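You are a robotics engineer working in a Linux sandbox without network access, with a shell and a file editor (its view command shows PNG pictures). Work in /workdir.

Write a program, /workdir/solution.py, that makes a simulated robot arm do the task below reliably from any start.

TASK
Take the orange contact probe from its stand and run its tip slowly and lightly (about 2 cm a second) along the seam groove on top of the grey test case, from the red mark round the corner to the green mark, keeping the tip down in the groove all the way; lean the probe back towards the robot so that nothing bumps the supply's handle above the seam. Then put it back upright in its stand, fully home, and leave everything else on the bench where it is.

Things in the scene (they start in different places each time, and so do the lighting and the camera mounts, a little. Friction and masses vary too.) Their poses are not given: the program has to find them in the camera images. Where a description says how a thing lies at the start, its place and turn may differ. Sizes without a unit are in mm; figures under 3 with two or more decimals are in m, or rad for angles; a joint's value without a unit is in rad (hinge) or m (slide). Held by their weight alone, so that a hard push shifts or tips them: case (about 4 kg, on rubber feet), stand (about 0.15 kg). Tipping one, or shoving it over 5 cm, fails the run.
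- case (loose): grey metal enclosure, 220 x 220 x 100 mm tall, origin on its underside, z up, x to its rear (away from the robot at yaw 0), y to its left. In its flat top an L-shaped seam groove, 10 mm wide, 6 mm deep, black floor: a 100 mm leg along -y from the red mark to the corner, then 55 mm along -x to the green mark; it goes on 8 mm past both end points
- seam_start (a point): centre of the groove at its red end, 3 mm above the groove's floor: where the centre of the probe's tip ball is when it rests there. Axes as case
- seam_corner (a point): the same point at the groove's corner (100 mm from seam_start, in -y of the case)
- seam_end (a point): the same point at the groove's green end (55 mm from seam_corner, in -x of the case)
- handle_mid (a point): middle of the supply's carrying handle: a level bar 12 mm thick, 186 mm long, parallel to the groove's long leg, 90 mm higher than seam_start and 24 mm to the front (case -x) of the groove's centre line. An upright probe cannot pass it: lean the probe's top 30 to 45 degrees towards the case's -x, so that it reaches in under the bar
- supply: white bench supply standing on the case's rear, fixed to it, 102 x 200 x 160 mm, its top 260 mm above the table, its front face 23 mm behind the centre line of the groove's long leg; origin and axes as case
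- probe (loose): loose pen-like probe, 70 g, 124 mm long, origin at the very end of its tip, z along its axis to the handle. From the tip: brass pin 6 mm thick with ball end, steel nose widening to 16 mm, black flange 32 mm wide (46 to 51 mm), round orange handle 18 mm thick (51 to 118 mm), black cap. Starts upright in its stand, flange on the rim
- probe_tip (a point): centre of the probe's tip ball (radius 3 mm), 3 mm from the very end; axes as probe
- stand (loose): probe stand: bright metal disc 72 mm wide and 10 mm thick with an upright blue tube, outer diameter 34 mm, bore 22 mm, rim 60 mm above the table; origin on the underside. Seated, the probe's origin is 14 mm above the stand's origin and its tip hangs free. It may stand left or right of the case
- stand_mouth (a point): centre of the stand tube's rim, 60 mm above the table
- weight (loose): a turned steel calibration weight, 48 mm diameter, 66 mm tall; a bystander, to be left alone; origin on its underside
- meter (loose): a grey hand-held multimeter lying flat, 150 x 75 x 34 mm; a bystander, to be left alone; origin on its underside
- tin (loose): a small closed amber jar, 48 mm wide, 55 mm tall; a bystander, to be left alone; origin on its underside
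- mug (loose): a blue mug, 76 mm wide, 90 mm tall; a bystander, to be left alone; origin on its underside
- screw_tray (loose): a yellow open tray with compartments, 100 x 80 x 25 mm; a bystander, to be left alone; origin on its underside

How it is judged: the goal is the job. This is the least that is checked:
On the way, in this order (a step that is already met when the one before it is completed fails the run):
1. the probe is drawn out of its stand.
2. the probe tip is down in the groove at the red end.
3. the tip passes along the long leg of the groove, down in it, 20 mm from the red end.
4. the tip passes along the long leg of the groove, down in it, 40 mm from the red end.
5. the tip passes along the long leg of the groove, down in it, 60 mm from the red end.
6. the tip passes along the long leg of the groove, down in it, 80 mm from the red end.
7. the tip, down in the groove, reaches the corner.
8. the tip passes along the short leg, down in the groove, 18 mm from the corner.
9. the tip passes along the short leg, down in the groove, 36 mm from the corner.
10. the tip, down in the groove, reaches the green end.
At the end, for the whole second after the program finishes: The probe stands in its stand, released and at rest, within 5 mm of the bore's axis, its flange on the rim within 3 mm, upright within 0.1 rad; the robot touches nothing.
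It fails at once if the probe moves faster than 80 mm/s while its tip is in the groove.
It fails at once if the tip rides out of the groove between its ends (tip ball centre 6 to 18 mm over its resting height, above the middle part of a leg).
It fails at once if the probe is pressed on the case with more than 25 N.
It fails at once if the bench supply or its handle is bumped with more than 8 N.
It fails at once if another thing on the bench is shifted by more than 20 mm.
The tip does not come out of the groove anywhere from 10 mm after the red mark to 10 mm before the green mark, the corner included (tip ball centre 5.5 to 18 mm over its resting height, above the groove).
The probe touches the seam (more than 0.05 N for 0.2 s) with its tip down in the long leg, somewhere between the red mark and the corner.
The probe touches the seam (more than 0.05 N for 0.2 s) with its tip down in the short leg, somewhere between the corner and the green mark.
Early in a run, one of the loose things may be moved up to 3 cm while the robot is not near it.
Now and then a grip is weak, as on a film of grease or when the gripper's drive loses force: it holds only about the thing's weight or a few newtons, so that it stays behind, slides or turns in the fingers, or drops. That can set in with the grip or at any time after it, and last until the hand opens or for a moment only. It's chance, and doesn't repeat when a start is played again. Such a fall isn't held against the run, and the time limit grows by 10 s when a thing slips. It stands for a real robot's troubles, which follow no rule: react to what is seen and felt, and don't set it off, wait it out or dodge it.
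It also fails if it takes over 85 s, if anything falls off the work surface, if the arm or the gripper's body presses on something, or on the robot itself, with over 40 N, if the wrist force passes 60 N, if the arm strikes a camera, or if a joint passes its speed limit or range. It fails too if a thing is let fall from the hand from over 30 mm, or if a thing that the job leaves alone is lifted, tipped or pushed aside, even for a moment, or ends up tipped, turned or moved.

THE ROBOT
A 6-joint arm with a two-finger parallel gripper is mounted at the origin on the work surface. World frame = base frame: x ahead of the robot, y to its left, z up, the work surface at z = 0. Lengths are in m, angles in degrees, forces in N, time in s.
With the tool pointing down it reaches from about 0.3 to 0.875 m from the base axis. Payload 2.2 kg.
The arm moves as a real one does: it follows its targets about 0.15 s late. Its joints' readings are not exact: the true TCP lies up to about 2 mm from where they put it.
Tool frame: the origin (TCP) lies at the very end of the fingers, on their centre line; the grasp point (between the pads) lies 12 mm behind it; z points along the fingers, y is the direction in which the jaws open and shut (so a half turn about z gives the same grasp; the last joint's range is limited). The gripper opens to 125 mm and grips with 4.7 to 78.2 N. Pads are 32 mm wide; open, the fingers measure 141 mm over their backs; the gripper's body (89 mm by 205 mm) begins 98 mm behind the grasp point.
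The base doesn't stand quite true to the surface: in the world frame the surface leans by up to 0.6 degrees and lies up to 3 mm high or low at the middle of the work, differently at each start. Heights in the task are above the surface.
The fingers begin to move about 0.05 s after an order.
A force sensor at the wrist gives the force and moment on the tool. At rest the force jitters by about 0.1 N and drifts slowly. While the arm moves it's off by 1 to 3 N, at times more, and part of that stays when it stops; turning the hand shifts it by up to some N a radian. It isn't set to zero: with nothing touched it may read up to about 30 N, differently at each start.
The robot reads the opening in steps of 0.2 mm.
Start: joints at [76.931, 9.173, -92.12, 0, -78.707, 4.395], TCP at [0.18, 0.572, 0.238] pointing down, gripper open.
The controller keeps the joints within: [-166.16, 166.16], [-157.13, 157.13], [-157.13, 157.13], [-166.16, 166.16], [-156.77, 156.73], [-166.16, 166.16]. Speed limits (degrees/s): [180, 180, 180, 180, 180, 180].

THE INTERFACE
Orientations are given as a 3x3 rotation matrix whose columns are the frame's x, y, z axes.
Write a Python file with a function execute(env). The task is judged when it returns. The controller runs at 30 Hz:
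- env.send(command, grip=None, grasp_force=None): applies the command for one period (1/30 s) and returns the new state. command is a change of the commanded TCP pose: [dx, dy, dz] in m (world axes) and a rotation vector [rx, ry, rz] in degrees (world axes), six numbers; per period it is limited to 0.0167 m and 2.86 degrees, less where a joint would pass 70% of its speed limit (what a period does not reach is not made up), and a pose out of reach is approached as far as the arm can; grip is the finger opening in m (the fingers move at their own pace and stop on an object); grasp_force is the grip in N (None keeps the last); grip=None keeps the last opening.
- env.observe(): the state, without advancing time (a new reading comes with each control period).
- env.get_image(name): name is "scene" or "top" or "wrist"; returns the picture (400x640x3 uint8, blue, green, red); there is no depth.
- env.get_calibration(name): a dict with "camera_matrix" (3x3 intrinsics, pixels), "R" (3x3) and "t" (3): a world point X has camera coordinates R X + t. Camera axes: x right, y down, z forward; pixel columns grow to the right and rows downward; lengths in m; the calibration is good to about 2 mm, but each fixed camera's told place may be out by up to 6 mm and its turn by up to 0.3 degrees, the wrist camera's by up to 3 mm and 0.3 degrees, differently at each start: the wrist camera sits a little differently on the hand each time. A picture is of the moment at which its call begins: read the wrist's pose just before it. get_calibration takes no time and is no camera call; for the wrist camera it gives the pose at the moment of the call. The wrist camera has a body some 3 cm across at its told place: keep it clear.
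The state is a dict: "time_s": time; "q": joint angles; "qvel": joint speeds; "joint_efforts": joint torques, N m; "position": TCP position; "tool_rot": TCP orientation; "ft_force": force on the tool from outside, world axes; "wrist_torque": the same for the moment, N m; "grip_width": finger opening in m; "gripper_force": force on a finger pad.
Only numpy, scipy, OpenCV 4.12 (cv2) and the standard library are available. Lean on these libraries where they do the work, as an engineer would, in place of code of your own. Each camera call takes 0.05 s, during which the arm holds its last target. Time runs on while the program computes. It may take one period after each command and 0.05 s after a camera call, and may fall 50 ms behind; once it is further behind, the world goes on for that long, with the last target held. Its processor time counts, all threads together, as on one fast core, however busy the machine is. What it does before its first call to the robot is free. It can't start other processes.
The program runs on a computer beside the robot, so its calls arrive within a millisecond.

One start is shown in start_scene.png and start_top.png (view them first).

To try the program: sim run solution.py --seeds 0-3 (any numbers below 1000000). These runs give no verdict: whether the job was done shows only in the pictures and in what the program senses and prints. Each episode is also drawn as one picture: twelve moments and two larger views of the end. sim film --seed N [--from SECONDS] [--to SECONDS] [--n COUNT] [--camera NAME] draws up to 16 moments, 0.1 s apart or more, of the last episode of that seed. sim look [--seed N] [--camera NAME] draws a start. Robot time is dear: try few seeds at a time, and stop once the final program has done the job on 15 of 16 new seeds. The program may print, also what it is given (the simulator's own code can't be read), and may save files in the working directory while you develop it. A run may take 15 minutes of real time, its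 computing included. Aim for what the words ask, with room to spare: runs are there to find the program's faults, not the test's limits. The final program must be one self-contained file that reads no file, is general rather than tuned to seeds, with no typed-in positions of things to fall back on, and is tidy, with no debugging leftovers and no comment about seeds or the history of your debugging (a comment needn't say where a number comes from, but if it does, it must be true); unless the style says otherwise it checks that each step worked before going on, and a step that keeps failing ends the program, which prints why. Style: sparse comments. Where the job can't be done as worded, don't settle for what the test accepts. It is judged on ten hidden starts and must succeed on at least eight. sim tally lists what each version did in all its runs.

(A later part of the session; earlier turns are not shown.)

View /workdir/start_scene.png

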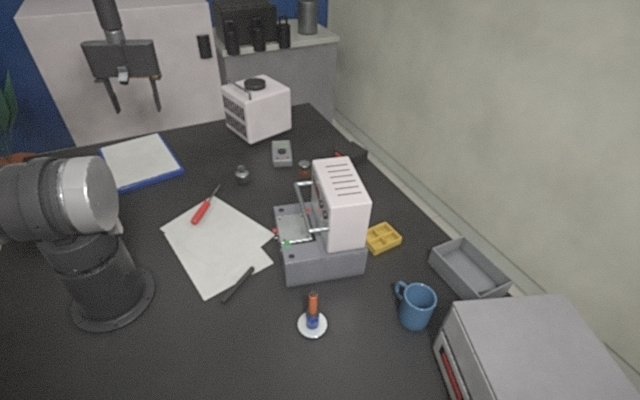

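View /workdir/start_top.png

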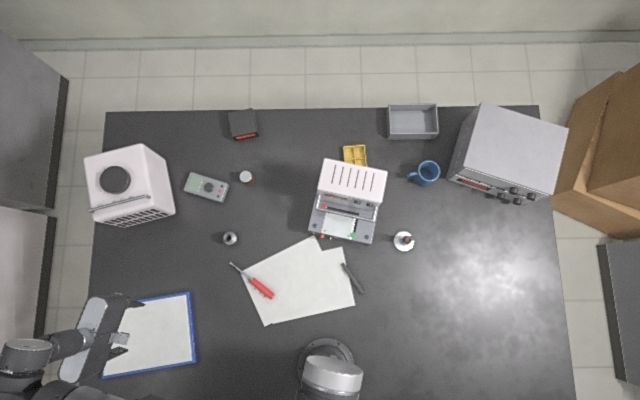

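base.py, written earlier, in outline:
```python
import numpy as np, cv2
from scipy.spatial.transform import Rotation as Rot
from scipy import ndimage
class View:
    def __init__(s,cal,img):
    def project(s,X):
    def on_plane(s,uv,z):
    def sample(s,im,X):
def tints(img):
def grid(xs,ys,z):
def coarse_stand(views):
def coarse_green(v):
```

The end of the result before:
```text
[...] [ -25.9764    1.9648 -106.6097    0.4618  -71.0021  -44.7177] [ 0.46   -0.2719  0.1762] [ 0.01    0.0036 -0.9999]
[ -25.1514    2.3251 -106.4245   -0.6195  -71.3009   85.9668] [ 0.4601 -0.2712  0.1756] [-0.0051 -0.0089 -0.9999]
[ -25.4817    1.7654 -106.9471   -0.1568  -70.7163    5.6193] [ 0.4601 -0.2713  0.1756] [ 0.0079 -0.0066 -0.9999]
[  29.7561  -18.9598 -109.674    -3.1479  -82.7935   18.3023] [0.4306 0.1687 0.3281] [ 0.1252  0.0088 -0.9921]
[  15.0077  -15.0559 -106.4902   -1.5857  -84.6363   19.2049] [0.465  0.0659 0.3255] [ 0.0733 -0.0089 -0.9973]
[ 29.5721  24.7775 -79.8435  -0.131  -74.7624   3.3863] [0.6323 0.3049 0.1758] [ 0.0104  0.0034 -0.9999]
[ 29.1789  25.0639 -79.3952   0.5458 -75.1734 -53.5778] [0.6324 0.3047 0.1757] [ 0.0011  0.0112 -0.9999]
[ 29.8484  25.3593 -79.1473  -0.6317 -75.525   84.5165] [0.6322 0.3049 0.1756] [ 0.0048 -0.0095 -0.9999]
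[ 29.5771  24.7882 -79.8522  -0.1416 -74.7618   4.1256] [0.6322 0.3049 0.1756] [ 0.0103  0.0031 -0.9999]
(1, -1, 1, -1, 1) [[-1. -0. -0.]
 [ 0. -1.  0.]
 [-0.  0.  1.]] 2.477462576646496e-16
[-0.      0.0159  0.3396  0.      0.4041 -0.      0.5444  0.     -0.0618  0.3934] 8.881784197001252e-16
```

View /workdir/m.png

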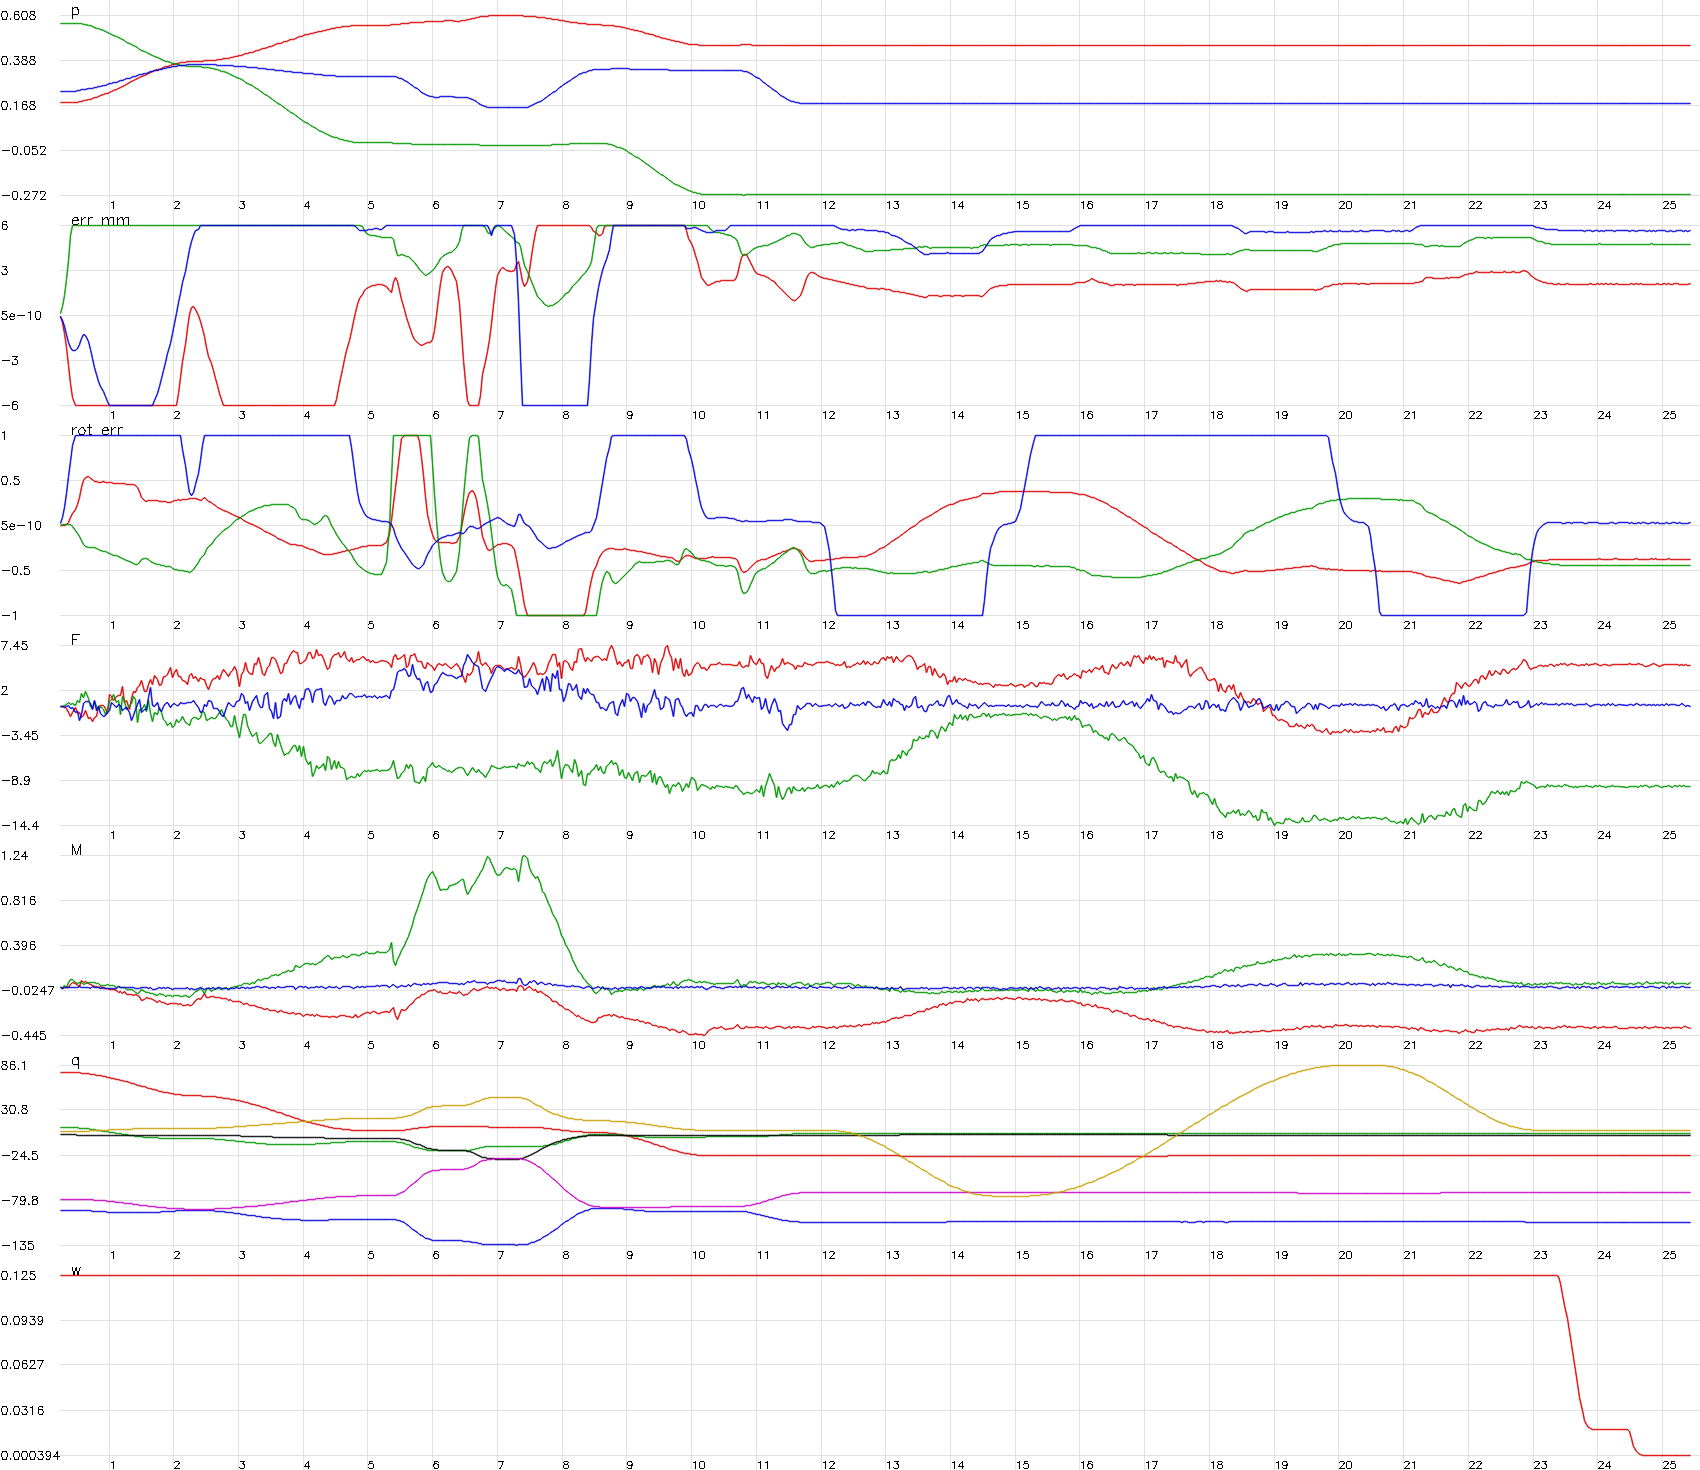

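```bash
cd /workdir; cat > a2.py <<'E'
from base import *; import pickle
np.set_printoptions(precision=4,suppress=True,linewidth=150)
out=[]
for n in (602,512):
    L,S,st,g,yaw=pickle.load(open(f'd/e1_{n}.pkl','rb')); row=[]
    for k in ('case1','case2'):
        v=View(*S[k][:2]); Rz=Rot.from_euler('z',yaw,degrees=True).as_matrix()
        P=grid(np.arange(.11,-.04,-.00025),np.arange(.17,-.07,-.00025),.1)@Rz.T+[*g,0]
        row.append(v.sample(v.img,P))
    out.append(np.hstack(row))
cv2.imwrite('m.png',np.vstack(out))
S=pickle.load(open(f'd/e1_602.pkl','rb'))[1];S2=pickle.load(open(f'd/e1_512.pkl','rb'))[1]
cv2.imwrite('m2.png',np.hstack([cv2.resize(s[k][1][140:260,255:365],None,fx=4,fy=4,interpolation=cv2.INTER_CUBIC) for s in (S,S2) for k in ('st1','st4')]))
E
python3 a2.py
```

View /workdir/m.png

View /workdir/m2.png

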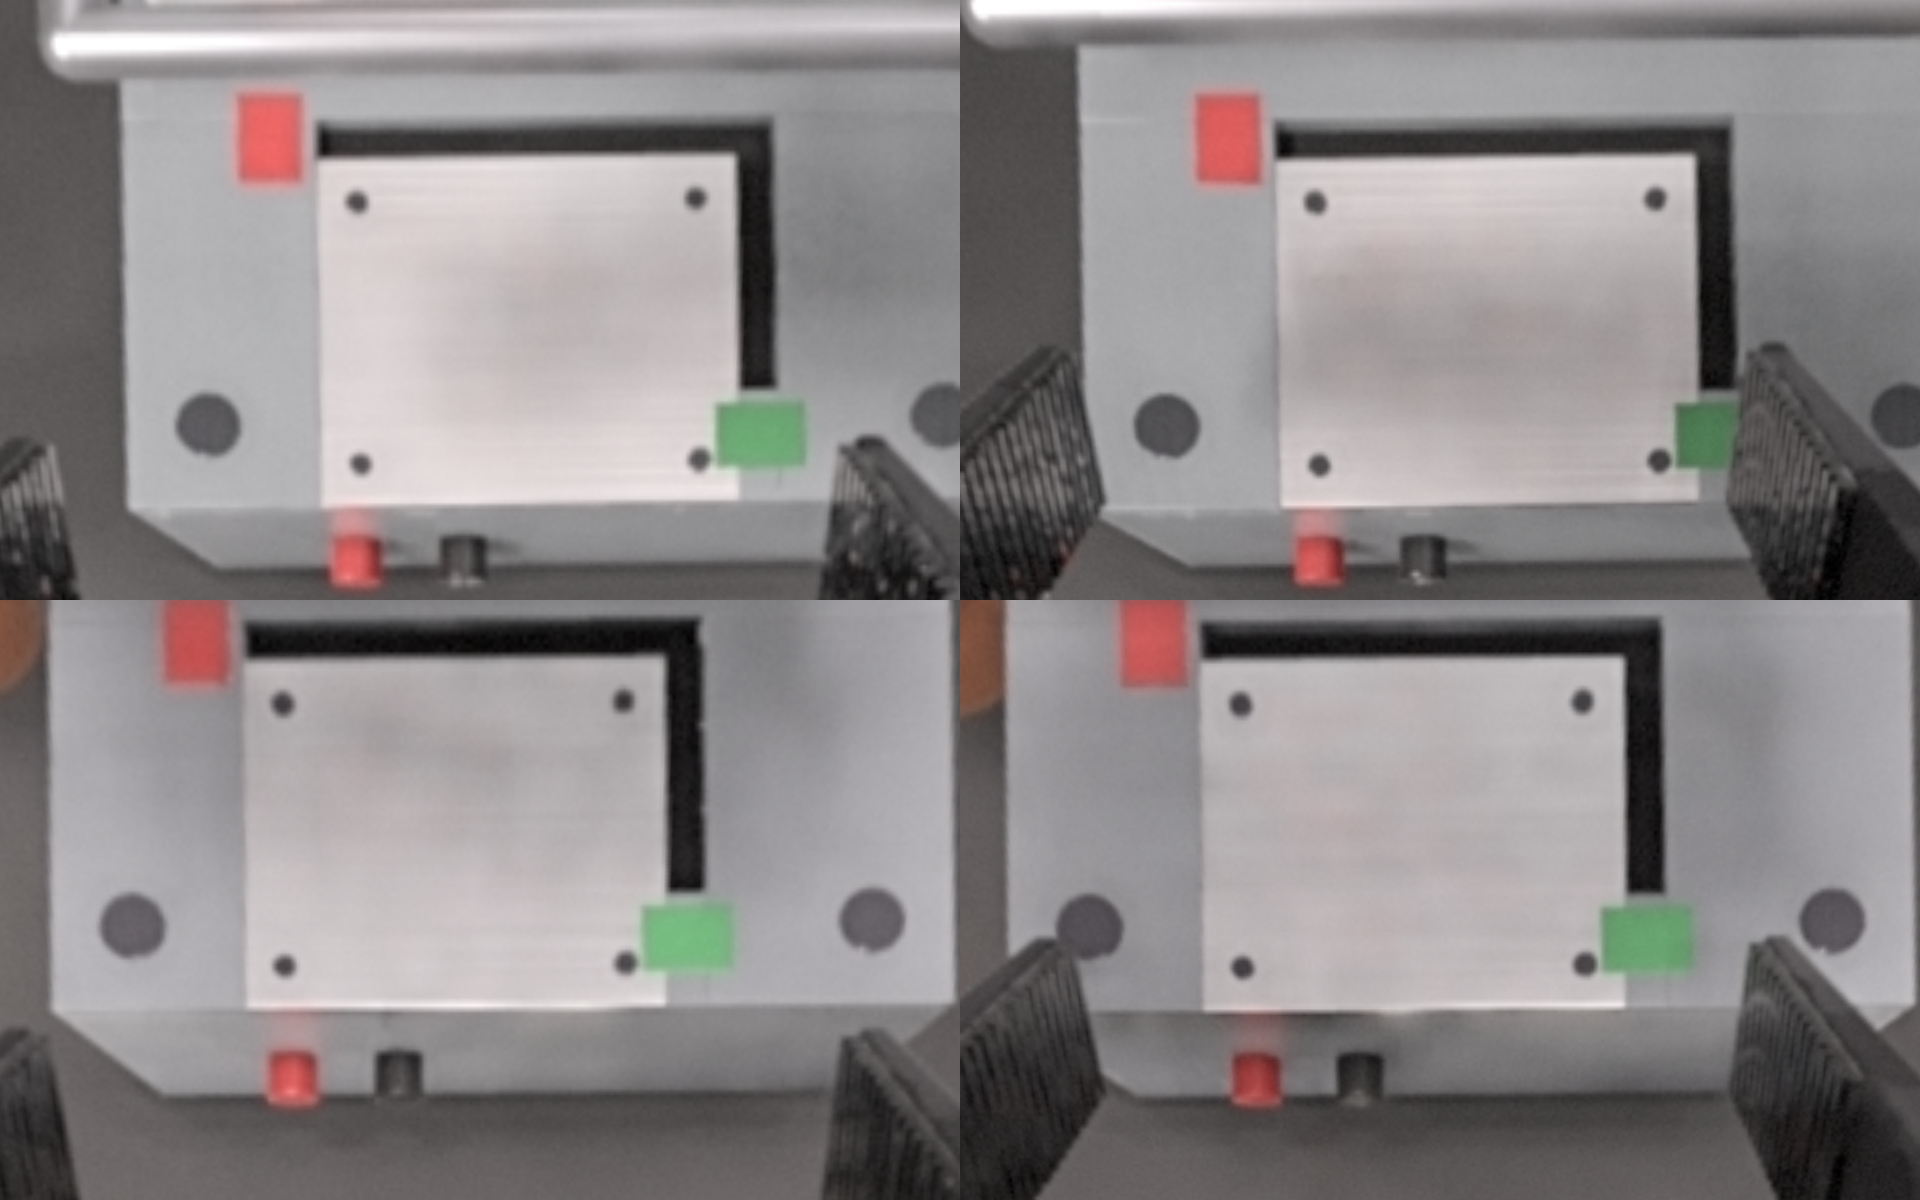

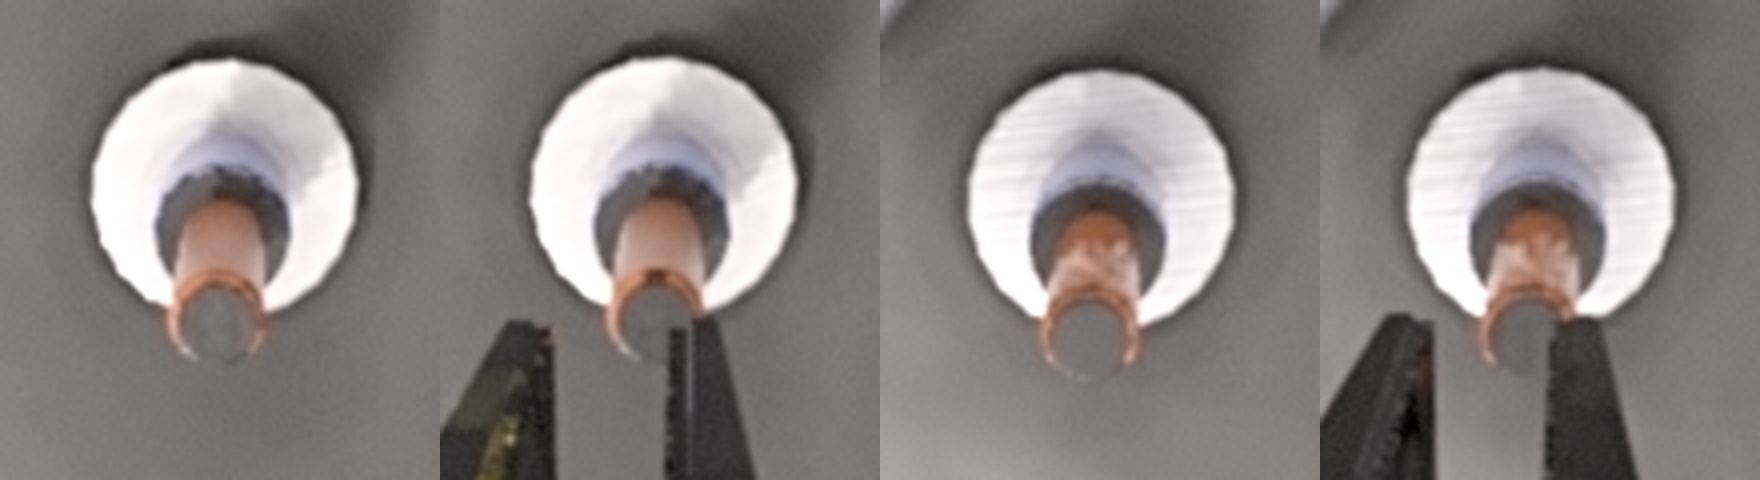

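```bash
cd /workdir; cat > a3.py <<'E'
from base import *; import pickle
from scipy.optimize import least_squares
np.set_printoptions(precision=2,suppress=True,linewidth=170)
px={'red':(269,138),'green':(761,433),'s1':(357,202),'s2':(695,198),'s3':(361,463),'s4':(699,459),'d1':(208,425),'d2':(943,415)}
obs=[];init={}
def blob(v,X,name):
    r={'s':.0055,'d':.012,'r':.017,'g':.017}[name[0]]
    for _ in range(4):
        a=np.linspace(-r,r,41); P=grid(a,a,0)+X; T=tints(v.img)
        m=np.hypot(P[...,0]-X[0],P[...,1]-X[1])<r
        im=v.sample(T[name],P) if name in T else -v.sample(T['grey'],P)
        lo,hi=np.percentile(im[m],30),im[m].max(); w=np.clip((im-lo)/(hi-lo)-.3,0,.4)*m
        X=(P*w[...,None]).sum((0,1))/w.sum()
    return v.project(X)
for si,n in enumerate((602,512)):
    L,S,st,g,yaw=pickle.load(open(f'd/e1_{n}.pkl','rb')); Rz=Rot.from_euler('z',yaw,degrees=True).as_matrix()
    sh=(0,0) if si==0 else (-73,-97)
    for name,(u,w) in px.items():
        X=Rz@[.11-(w+sh[1])*.00025,.17-(u+sh[0])*.00025,.1]+[*g,0]; init[si,name]=X
        v1=View(*S['case1'][:2]); X=v1.on_plane(v1.project(X),.104)
        ks=['case1']
        if name not in('red','s1','s2'): ks.append('case0')
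        if name not in ('green','d2','d1'): ks.append('case2')
        if si==0 and name in('green','d1','d2','s3','s4'): ks.append('st0')
        if si==0 and name in('green','d2'): ks.append('st1')
        if si==1 and name in('red','d1'): ks.append('st3')
        for k in ks:
            v=View(*S[k][:2]); obs.append((si,name,k,v,blob(v,X,name)))
names=list(px)
def res(x,free):
    out=[]
    for si,name,k,v,uv in obs:
        c=x[si*12:si*12+12]; f=x[24:40].reshape(8,2)[names.index(name)]
        X=Rot.from_rotvec(c[3:6]*.01745).apply([*f,0])/1000+init[si,'s2']+c[:3]/1000
        Y=Rot.from_rotvec(c[9:12]*.01745).apply(v.R@X+v.t)+c[6:9]/1000; y=Y[:2]/Y[2]
        y=y*(1+x[40]/100)*(1+x[41]/100*(y@y)); out+=list((y*v.K[0,0]+v.K[:2,2]-uv)/.3)
    for si in (0,1):
        c=x[si*12:si*12+12]; out+=list(c[3:5]/.3)+list(c[6:9]/1.7)+list(c[9:]/.15)
    f=x[24:40].reshape(8,2); out+=[*f[3]*10,(f[6,0]-f[7,0])*10,x[40]/free,x[41]/free]
    return np.array(out)
for free in (.001,5):
    x0=np.zeros(42); x0[5]=-14;x0[17]=-4; x0[24:40]=[c for u,w in px.values() for c in ((198-w)/4,(695-u)/4)]
    r=least_squares(res,x0,args=(free,),loss='soft_l1'); print(r.cost,r.x[:12],r.x[12:24],r.x[40:]);print(dict(zip(names,r.x[24:40].reshape(8,2))))
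    print([(o[0],o[1],o[2],e*.3) for o,e in zip(obs,r.fun[:2*len(obs)].reshape(-1,2)) if abs(e).max()>1.5])
E
python3 a3.py
```

```text
18.126620423476048 [  0.07   3.02   5.12   0.25   0.07 -13.72   1.68   2.43  -1.6    0.12   0.09   0.  ] [-2.71  2.86  4.36 -0.13 -0.01 -3.52 -0.14  0.7  -3.32  0.12  0.37  0.08] [0. 0.]
{'red': array([ 15.95, 104.31]), 'green': array([-57.92, -15.44]), 's1': array([ 0.05, 83.16]), 's2': array([-0., -0.]), 's3': array([-63.95,  82.98]), 's4': array([-63.68,  -1.06]), 'd1': array([-53.76, 120.12]), 'd2': array([-53.76, -60.43])}
[(0, 's4', 'case2', array([-1.35,  0.25])), (1, 's4', 'case1', array([ 0.57, -0.06]))]
15.001155855092497 [ -1.55   3.88   4.89   0.06   0.04 -13.74   1.37   0.42   0.32   0.07   0.2   -0.01] [-2.21  2.99  4.84 -0.27 -0.04 -3.55 -0.13  1.09 -1.44  0.06  0.39  0.09] [0.69 0.69]
{'red': array([ 16.01, 104.16]), 'green': array([-57.79, -15.34]), 's1': array([ 0.15, 83.03]), 's2': array([ 0., -0.]), 's3': array([-63.82,  82.83]), 's4': array([-63.55,  -1.04]), 'd1': array([-53.62, 119.91]), 'd2': array([-53.62, -60.16])}
[(0, 's4', 'case2', array([-1.56,  0.21])), (1, 's4', 'case1', array([ 0.54, -0.03]))]
```

```bash
cd /workdir; cat > a4.py <<'E'
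from base import *; import pickle
D=pickle.load(open('d/still_33545.pkl','rb')); V=[View(*D[n]) for n in ('top','scene')]
rows=[]
for z in (.12,.16,.2):
    P=grid(np.arange(1,.3,-.0016),np.arange(.9,-.9,-.0016*1),z)
    a,b=[v.sample(v.img,P) for v in V]
    g=lambda i:cv2.cvtColor(i,cv2.COLOR_BGR2GRAY)
    im=cv2.merge([g(a),g(a),g(b)])
    for y in np.arange(-.8,.9,.1): cv2.putText(im,f'|{y:.1f}',(int((.9-y)/.0016),430),0,.4,(0,255,0))
    for x in np.arange(.4,1,.1): cv2.putText(im,f'_{x:.1f}',(560,int((1-x)/.0016)),0,.4,(0,255,0))
    rows.append(im)
cv2.imwrite('m.png',np.vstack(rows))
E
python3 a4.py
```

View /workdir/m.png

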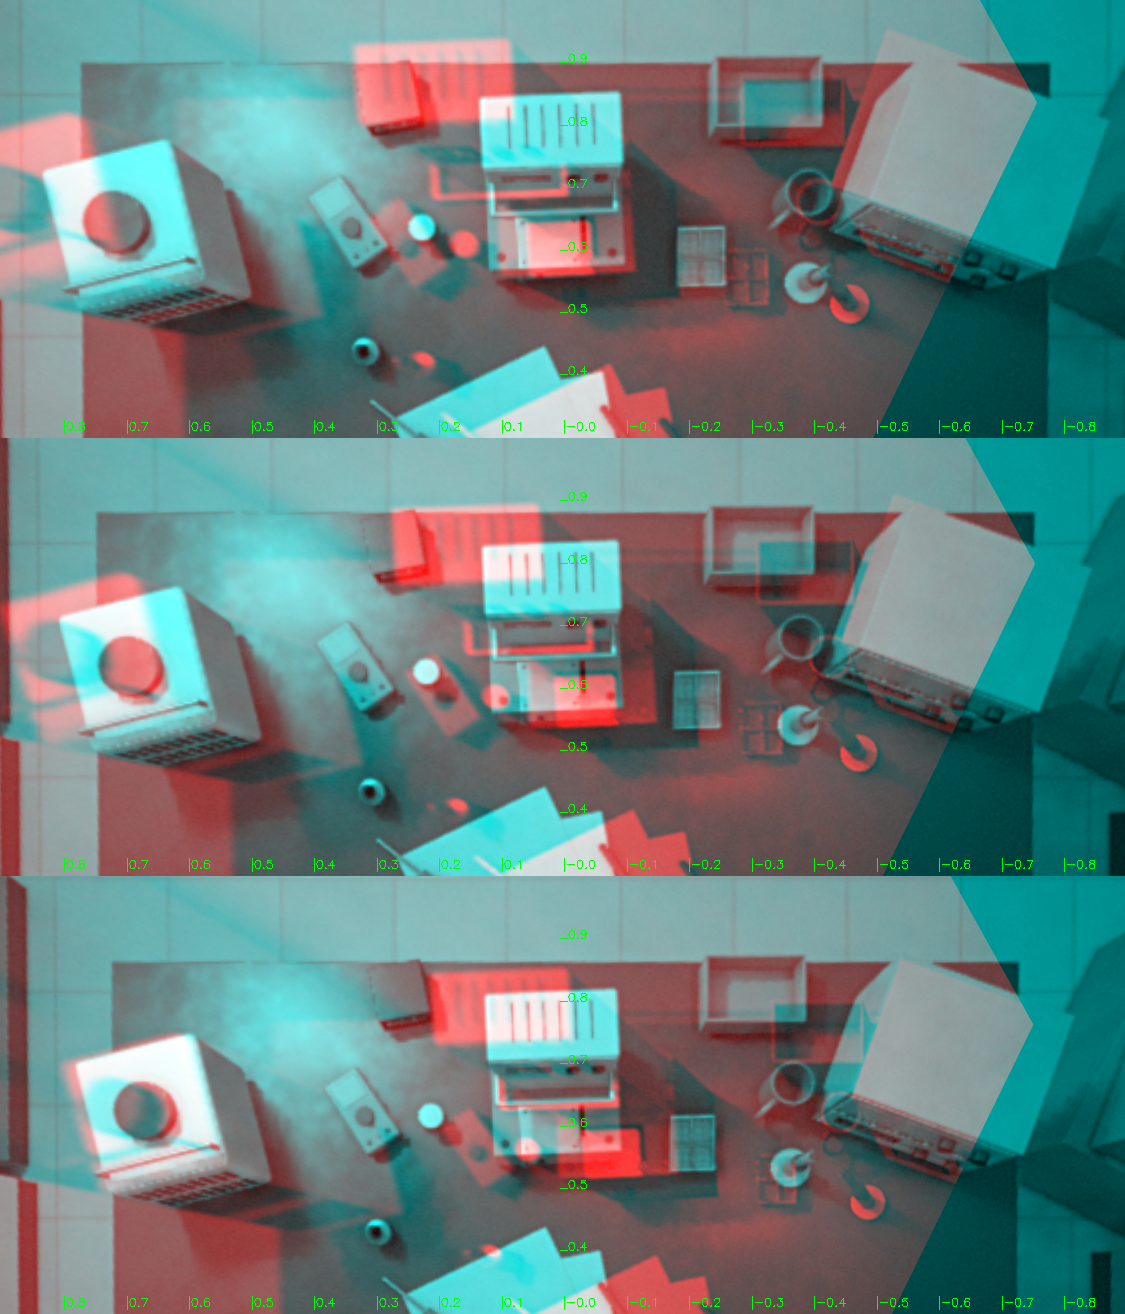

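```bash
cd /workdir; cat > vis.py <<'E'
import cv2
import numpy as np
from scipy.optimize import least_squares
from scipy.spatial.transform import Rotation

DT = 1 / 30
UP = np.array([0.0, 0.0, 1.0])

# Case frame: origin at the groove's corner, level with the case's top.
CASE_TOP = 0.100
CASE_SPOTS = [  # colour, x, y, window radius
    ("red", 0.0, 0.119, 0.016), ("green", -0.074, 0.0, 0.016),
    ("dark", -0.016, 0.015, 0.0055), ("dark", -0.016, 0.098, 0.0055),
    ("dark", -0.080, 0.098, 0.0055),
    ("dark", -0.070, 0.135, 0.012), ("dark", -0.070, -0.045, 0.012)]
DISC_R, DISC_TOP = 0.036, 0.010


class Failure(Exception):
    pass


def rot(axis, degrees):
    return Rotation.from_euler(axis, degrees, degrees=True).as_matrix()


def norm(v):
    return float(np.linalg.norm(v))


def grid(xs, ys, z=0.0):
    x, y = np.meshgrid(xs, ys, indexing="ij")
    return np.stack([x, y, np.full_like(x, z)], -1)


def peak(score):
    return np.unravel_index(score.argmax(), score.shape)


class View:
    """A picture with its calibration."""

    def __init__(self, calibration, image):
        self.K, self.R, self.t = (np.array(calibration[k], float) for k in ("camera_matrix", "R", "t"))
        self.image = image
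        self.layers = {}

    @property
    def eye(self):
        return -self.R.T @ self.t

    def layer(self, name):
        if name not in self.layers:
            b, g, r = cv2.split(self.image.astype(np.float32))
            total = b + g + r + 45
            self.layers[name] = {
                "grey": lambda: total / 810,
                "dark": lambda: 1 - total / 810,
                "orange": lambda: np.minimum(r - g, 2.5 * (g - b)) / total * 6,
                "blue": lambda: (b - np.maximum(g, r)) / total * 8,
                "green": lambda: (g - np.maximum(r, b)) / total * 8,
                "red": lambda: (r - g - 2 * abs(g - b)) / total * 3,
            }[name]().clip(0, 1)
        return self.layers[name]

    def project(self, points):
        p = (points @ self.R.T + self.t) @ self.K.T
        return p[..., :2] / p[..., 2:]

    def sample(self, layer, points):
        uv = self.project(points).astype(np.float32)
        picture = self.layer(layer) if isinstance(layer, str) else layer
        return cv2.remap(picture, uv, None, cv2.INTER_LINEAR)


def spot_stand(views):
    """Rough place of the stand: orange above blue on a bright disc."""
    xs, ys = np.arange(0.25, 0.9, 0.004), np.arange(-0.6, 0.6, 0.004)
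    radius = np.hypot(*np.mgrid[-13:14, -13:14]) * 0.004
    inner, outer = abs(radius - 0.028) < 0.005, abs(radius - 0.046) < 0.005
    score = 0
    for view in views:
        def column(colour, heights):
            layer = cv2.blur(cv2.dilate(view.layer(colour), np.ones((3, 3))), (3, 3))
            return np.mean([view.sample(layer, grid(xs, ys, z)) for z in heights], 0)
        orange, blue = column("orange", (0.08, 0.095, 0.11, 0.125)), column("blue", (0.015, 0.03))
        grey = np.log(view.sample("grey", grid(xs, ys, DISC_TOP)) + 0.02)
        disc = cv2.filter2D(grey, -1, inner / inner.sum() - outer / outer.sum())
        score = score + orange + np.sqrt(orange * blue) + 0.5 * disc.clip(0, 1) * (orange > 0.1)
    i, j = peak(score)
    return np.array([xs[i], ys[j], 0.0]) if score[i, j] > 1.3 else None


def spot_case(view):
    """Rough corner and yaw of the case, from the green mark and the supply's white top."""
    xs, ys = np.arange(0.25, 0.85, 0.002), np.arange(-0.45, 0.45, 0.002)
    green = view.sample("green", grid(xs, ys, CASE_TOP))
    score = cv2.GaussianBlur(green, (0, 0), 2.5) - cv2.GaussianBlur(green, (0, 0), 10)
    lid = np.pad(np.ones((51, 100), np.float32), 5)
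    around = grid(np.arange(0.07, 0.225, 0.002), np.arange(-0.08, 0.17, 0.002), 0.16)
    for _ in range(3):
        i, j = peak(score)
        mark = np.array([xs[i], ys[j], CASE_TOP])
        match, yaw = max(
            (cv2.matchTemplate(view.sample("grey", around @ rot("z", a).T + mark), lid, cv2.TM_CCOEFF_NORMED).max(), a)
            for a in np.arange(-40, 41, 2.0))
        if match > 0.55:
            return mark - rot("z", yaw) @ [*CASE_SPOTS[1][1:3], 0], yaw
        score[max(i - 15, 0):i + 15, max(j - 15, 0):j + 15] = 0
    return None


def find_disc(view, guess, reach):
    """Pixel of the centre of the stand's disc, or None."""
    step = 0.001
    span = np.arange(-reach - 0.04, reach + 0.04, step)
    plane = grid(span, span, DISC_TOP) + guess
    grey = cv2.GaussianBlur(np.log(view.sample("grey", plane) + 0.02), (0, 0), 1)
    gx, gy = np.gradient(grey)
    size = np.hypot(gx, gy) + 0.03
    dx, dy = np.mgrid[-39:40, -39:40]
    radius = np.hypot(dx, dy) + 1e-6
    ring = abs(radius - DISC_R / step) < 1.5
    score = -sum(cv2.filter2D(g / size, -1, ring * d / radius / ring.sum()) for g, d in ((gx, dx), (gy, dy)))
    i, j = peak(score[40:-40, 40:-40])
    centre = plane[i + 40, j + 40]

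    angles = np.linspace(0, 2 * np.pi, 90, endpoint=False)
    rays = np.c_[np.cos(angles), np.sin(angles), 0 * angles]
    radii = DISC_R + np.linspace(-0.004, 0.004, 41)
    profile = view.sample("grey", centre + rays[:, None] * radii[:, None])
    fall = -np.gradient(cv2.GaussianBlur(profile, (0, 0), 2.5, sigmaY=0.1), axis=1)
    edge = (rays * radii[fall.argmax(1), None])[fall.max(1) > 0.25 * np.percentile(fall.max(1), 75), :2]
    fit = least_squares(lambda c: (np.linalg.norm(edge - c[:2] / 1000, axis=1) * 1000 - c[2]),
                        [0, 0, DISC_R * 1000], loss="cauchy", f_scale=0.4)
    if (abs(fit.fun) < 0.8).sum() < 35 or abs(fit.x[2] / 1000 - DISC_R) > 0.0025:
        return None
    return view.project(centre + [*fit.x[:2] / 1000, 0])


def match_marks(view, corner, yaw):
    """Corner and yaw of the case from its two marks, searched widely round a rough pose."""
    step = 0.002
    span = np.arange(-0.06, 0.06, step)
    shifts = grid(span, span) + corner
    layers = {c: cv2.GaussianBlur(view.layer(c), (0, 0), 4) for c in ("red", "green")}
    best = (0, None, None)
    for a in yaw + np.arange(-16, 16.1, 1.0):
        score = np.prod([view.sample(layers[c], shifts + rot("z", a) @ [x, y, 0]) for c, x, y, _ in CASE_SPOTS[:2]], 0)
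        if score.max() > best[0]:
            best = score.max(), shifts[peak(score)], a
    return best[1:] if best[0] > 0.02 else None


def find_spots(view, corner, yaw):
    """Marks and screw heads seen near where the pose puts them, as (view, case point, pixel)."""
    found, turn = [], rot("z", yaw)
    for colour, x, y, size in CASE_SPOTS:
        span = np.linspace(-size, size, 33)
        window = grid(span, span) @ turn.T
        radius = np.linalg.norm(window, axis=-1) / size
        centre = expected = corner + turn @ [x, y, 0]
        for _ in range(5):
            patch = view.sample(colour, window + centre)
            low, high = np.percentile(patch[radius < 1], (30, 97))
            weight = ((patch - low) / (high - low + 1e-6) - 0.3).clip(0, 0.4) * (radius < 1) / 0.4
            centre = centre + (window * weight[..., None]).sum((0, 1)) / (weight.sum() + 1e-6)
        isolated = weight[(radius > 0.9) & (radius < 1)].mean() < 0.06
        if high - low > 0.06 and isolated and norm(centre - expected) < 0.006:
            found.append((view, np.array([x, y, 0]), view.project(centre)))
    return found


def fit_case(spots, corner, yaw):
    """Corner and yaw that best explain the spots, and how many of them agree."""
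    def misses(x):
        turn = rot("z", x[3])
        return np.ravel([view.project(x[:3] / 1000 + turn @ point) - pixel for view, point, pixel in spots])
    fit = least_squares(misses, [*corner * 1000, yaw], loss="soft_l1", f_scale=0.4)
    return fit.x[:3] / 1000, fit.x[3], int((np.hypot(*fit.fun.reshape(-1, 2).T) < 1.5).sum())
E
cat > a5.py <<'E'
from vis import *; import pickle,time,glob
np.set_printoptions(precision=4,suppress=True,linewidth=170)
for f in sorted(glob.glob('d/still*')):
    D=pickle.load(open(f,'rb')); V=[View(*D[n]) for n in ('top','scene')]
    print(spot_stand(V),spot_case(V[0]))
for n in (602,512):
    L,S,st,g,yaw=pickle.load(open(f'd/e1_{n}.pkl','rb')); W={k:View(*S[k][:2]) for k in S}
    c,y=spot_case(W['top']); t=time.time(); c,y=match_marks(W['case1'],c,y); print(c,y,time.time()-t)
    for k in ('case1','case1','case2','case0'):
        sp=find_spots(W[k],c,y); c,y,m=fit_case(sp,c,y); print(k,len(sp),m,c,y,time.time()-t)
    from base import View as V0
    for k in ('st0','st1','st2','st3','st4'):
        t=time.time();uv=find_disc(W[k],np.r_[st,0],.05); print(k,uv,V0(*S[k][:2]).on_plane(uv,.01),time.time()-t)
E
python3 a5.py
```

```text
[ 0.434 -0.384  0.   ] (array([0.6513, 0.0777, 0.1   ]), np.float64(-8.0))
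[ 0.482 -0.456  0.   ] (array([0.7024, 0.0774, 0.1   ]), np.float64(12.0))
[0.514 0.252 0.   ] (array([ 0.5956, -0.1297,  0.1   ]), np.float64(-6.0))
[ 0.554 -0.328  0.   ] (array([0.6644, 0.0166, 0.1   ]), np.float64(-12.0))
[0.63 0.3  0.  ] (array([0.5858, 0.0028, 0.1   ]), np.float64(-4.0))
[ 0.562 -0.42   0.   ] (array([ 0.67  , -0.0334,  0.1   ]), np.float64(2.0))
[ 0.514 -0.388  0.   ] (array([ 0.6264, -0.1214,  0.1   ]), np.float64(-12.0))
[ 0.458 -0.276  0.   ] (array([ 0.6738, -0.1039,  0.1   ]), np.float64(-14.0))
[ 0.6718 -0.1219  0.1   ] -13.0 0.027498722076416016
case1 7 7 [ 0.6691 -0.1217  0.1066] -13.72262119276505 0.062181949615478516
case1 7 7 [ 0.6691 -0.1217  0.1066] -13.721032345648332 0.07727551460266113
case2 6 5 [ 0.6693 -0.1212  0.1053] -13.760205812464518 0.10343742370605469
case0 5 5 [ 0.6697 -0.1226  0.1079] -13.827788368933795 0.1271069049835205
st0 [312.7549 167.5124] [ 0.4573 -0.2786  0.01  ] 0.022649765014648438
st1 [310.5965 187.8224] [ 0.4571 -0.2783  0.01  ] 0.014891386032104492
st2 [309.9199 195.3102] [ 0.4601 -0.2818  0.01  ] 0.013846397399902344
st3 [302.4364 185.5183] [ 0.4601 -0.2746  0.01  ] 0.015401363372802734
st4 [310.3565 187.4514] [ 0.457  -0.2782  0.01  ] 0.020499706268310547
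[0.6118 0.0028 0.1   ] -3.0 0.028248071670532227
case1 7 7 [0.6087 0.0013 0.1082] -3.4744761830430773 0.0530397891998291
case1 7 7 [0.6087 0.0013 0.1082] -3.477012115358436 0.06880569458007812
case2 5 5 [0.6082 0.0017 0.1079] -3.4479320459829337 0.0973656177520752
case0 6 6 [0.61   0.0003 0.1092] -3.503441830709942 0.12449479103088379
st0 [311.9164 169.4846] [0.6337 0.2977 0.01  ] 0.017415285110473633
st1 [309.706  190.6893] [0.6332 0.298  0.01  ] 0.01827096939086914
st2 [306.697  194.2376] [0.6373 0.2995 0.01  ] 0.017844200134277344
st3 [306.0674 186.6033] [0.631  0.3017 0.01  ] 0.0216677188873291
st4 [309.6103 190.1722] [0.6333 0.298  0.01  ] 0.018152475357055664
```

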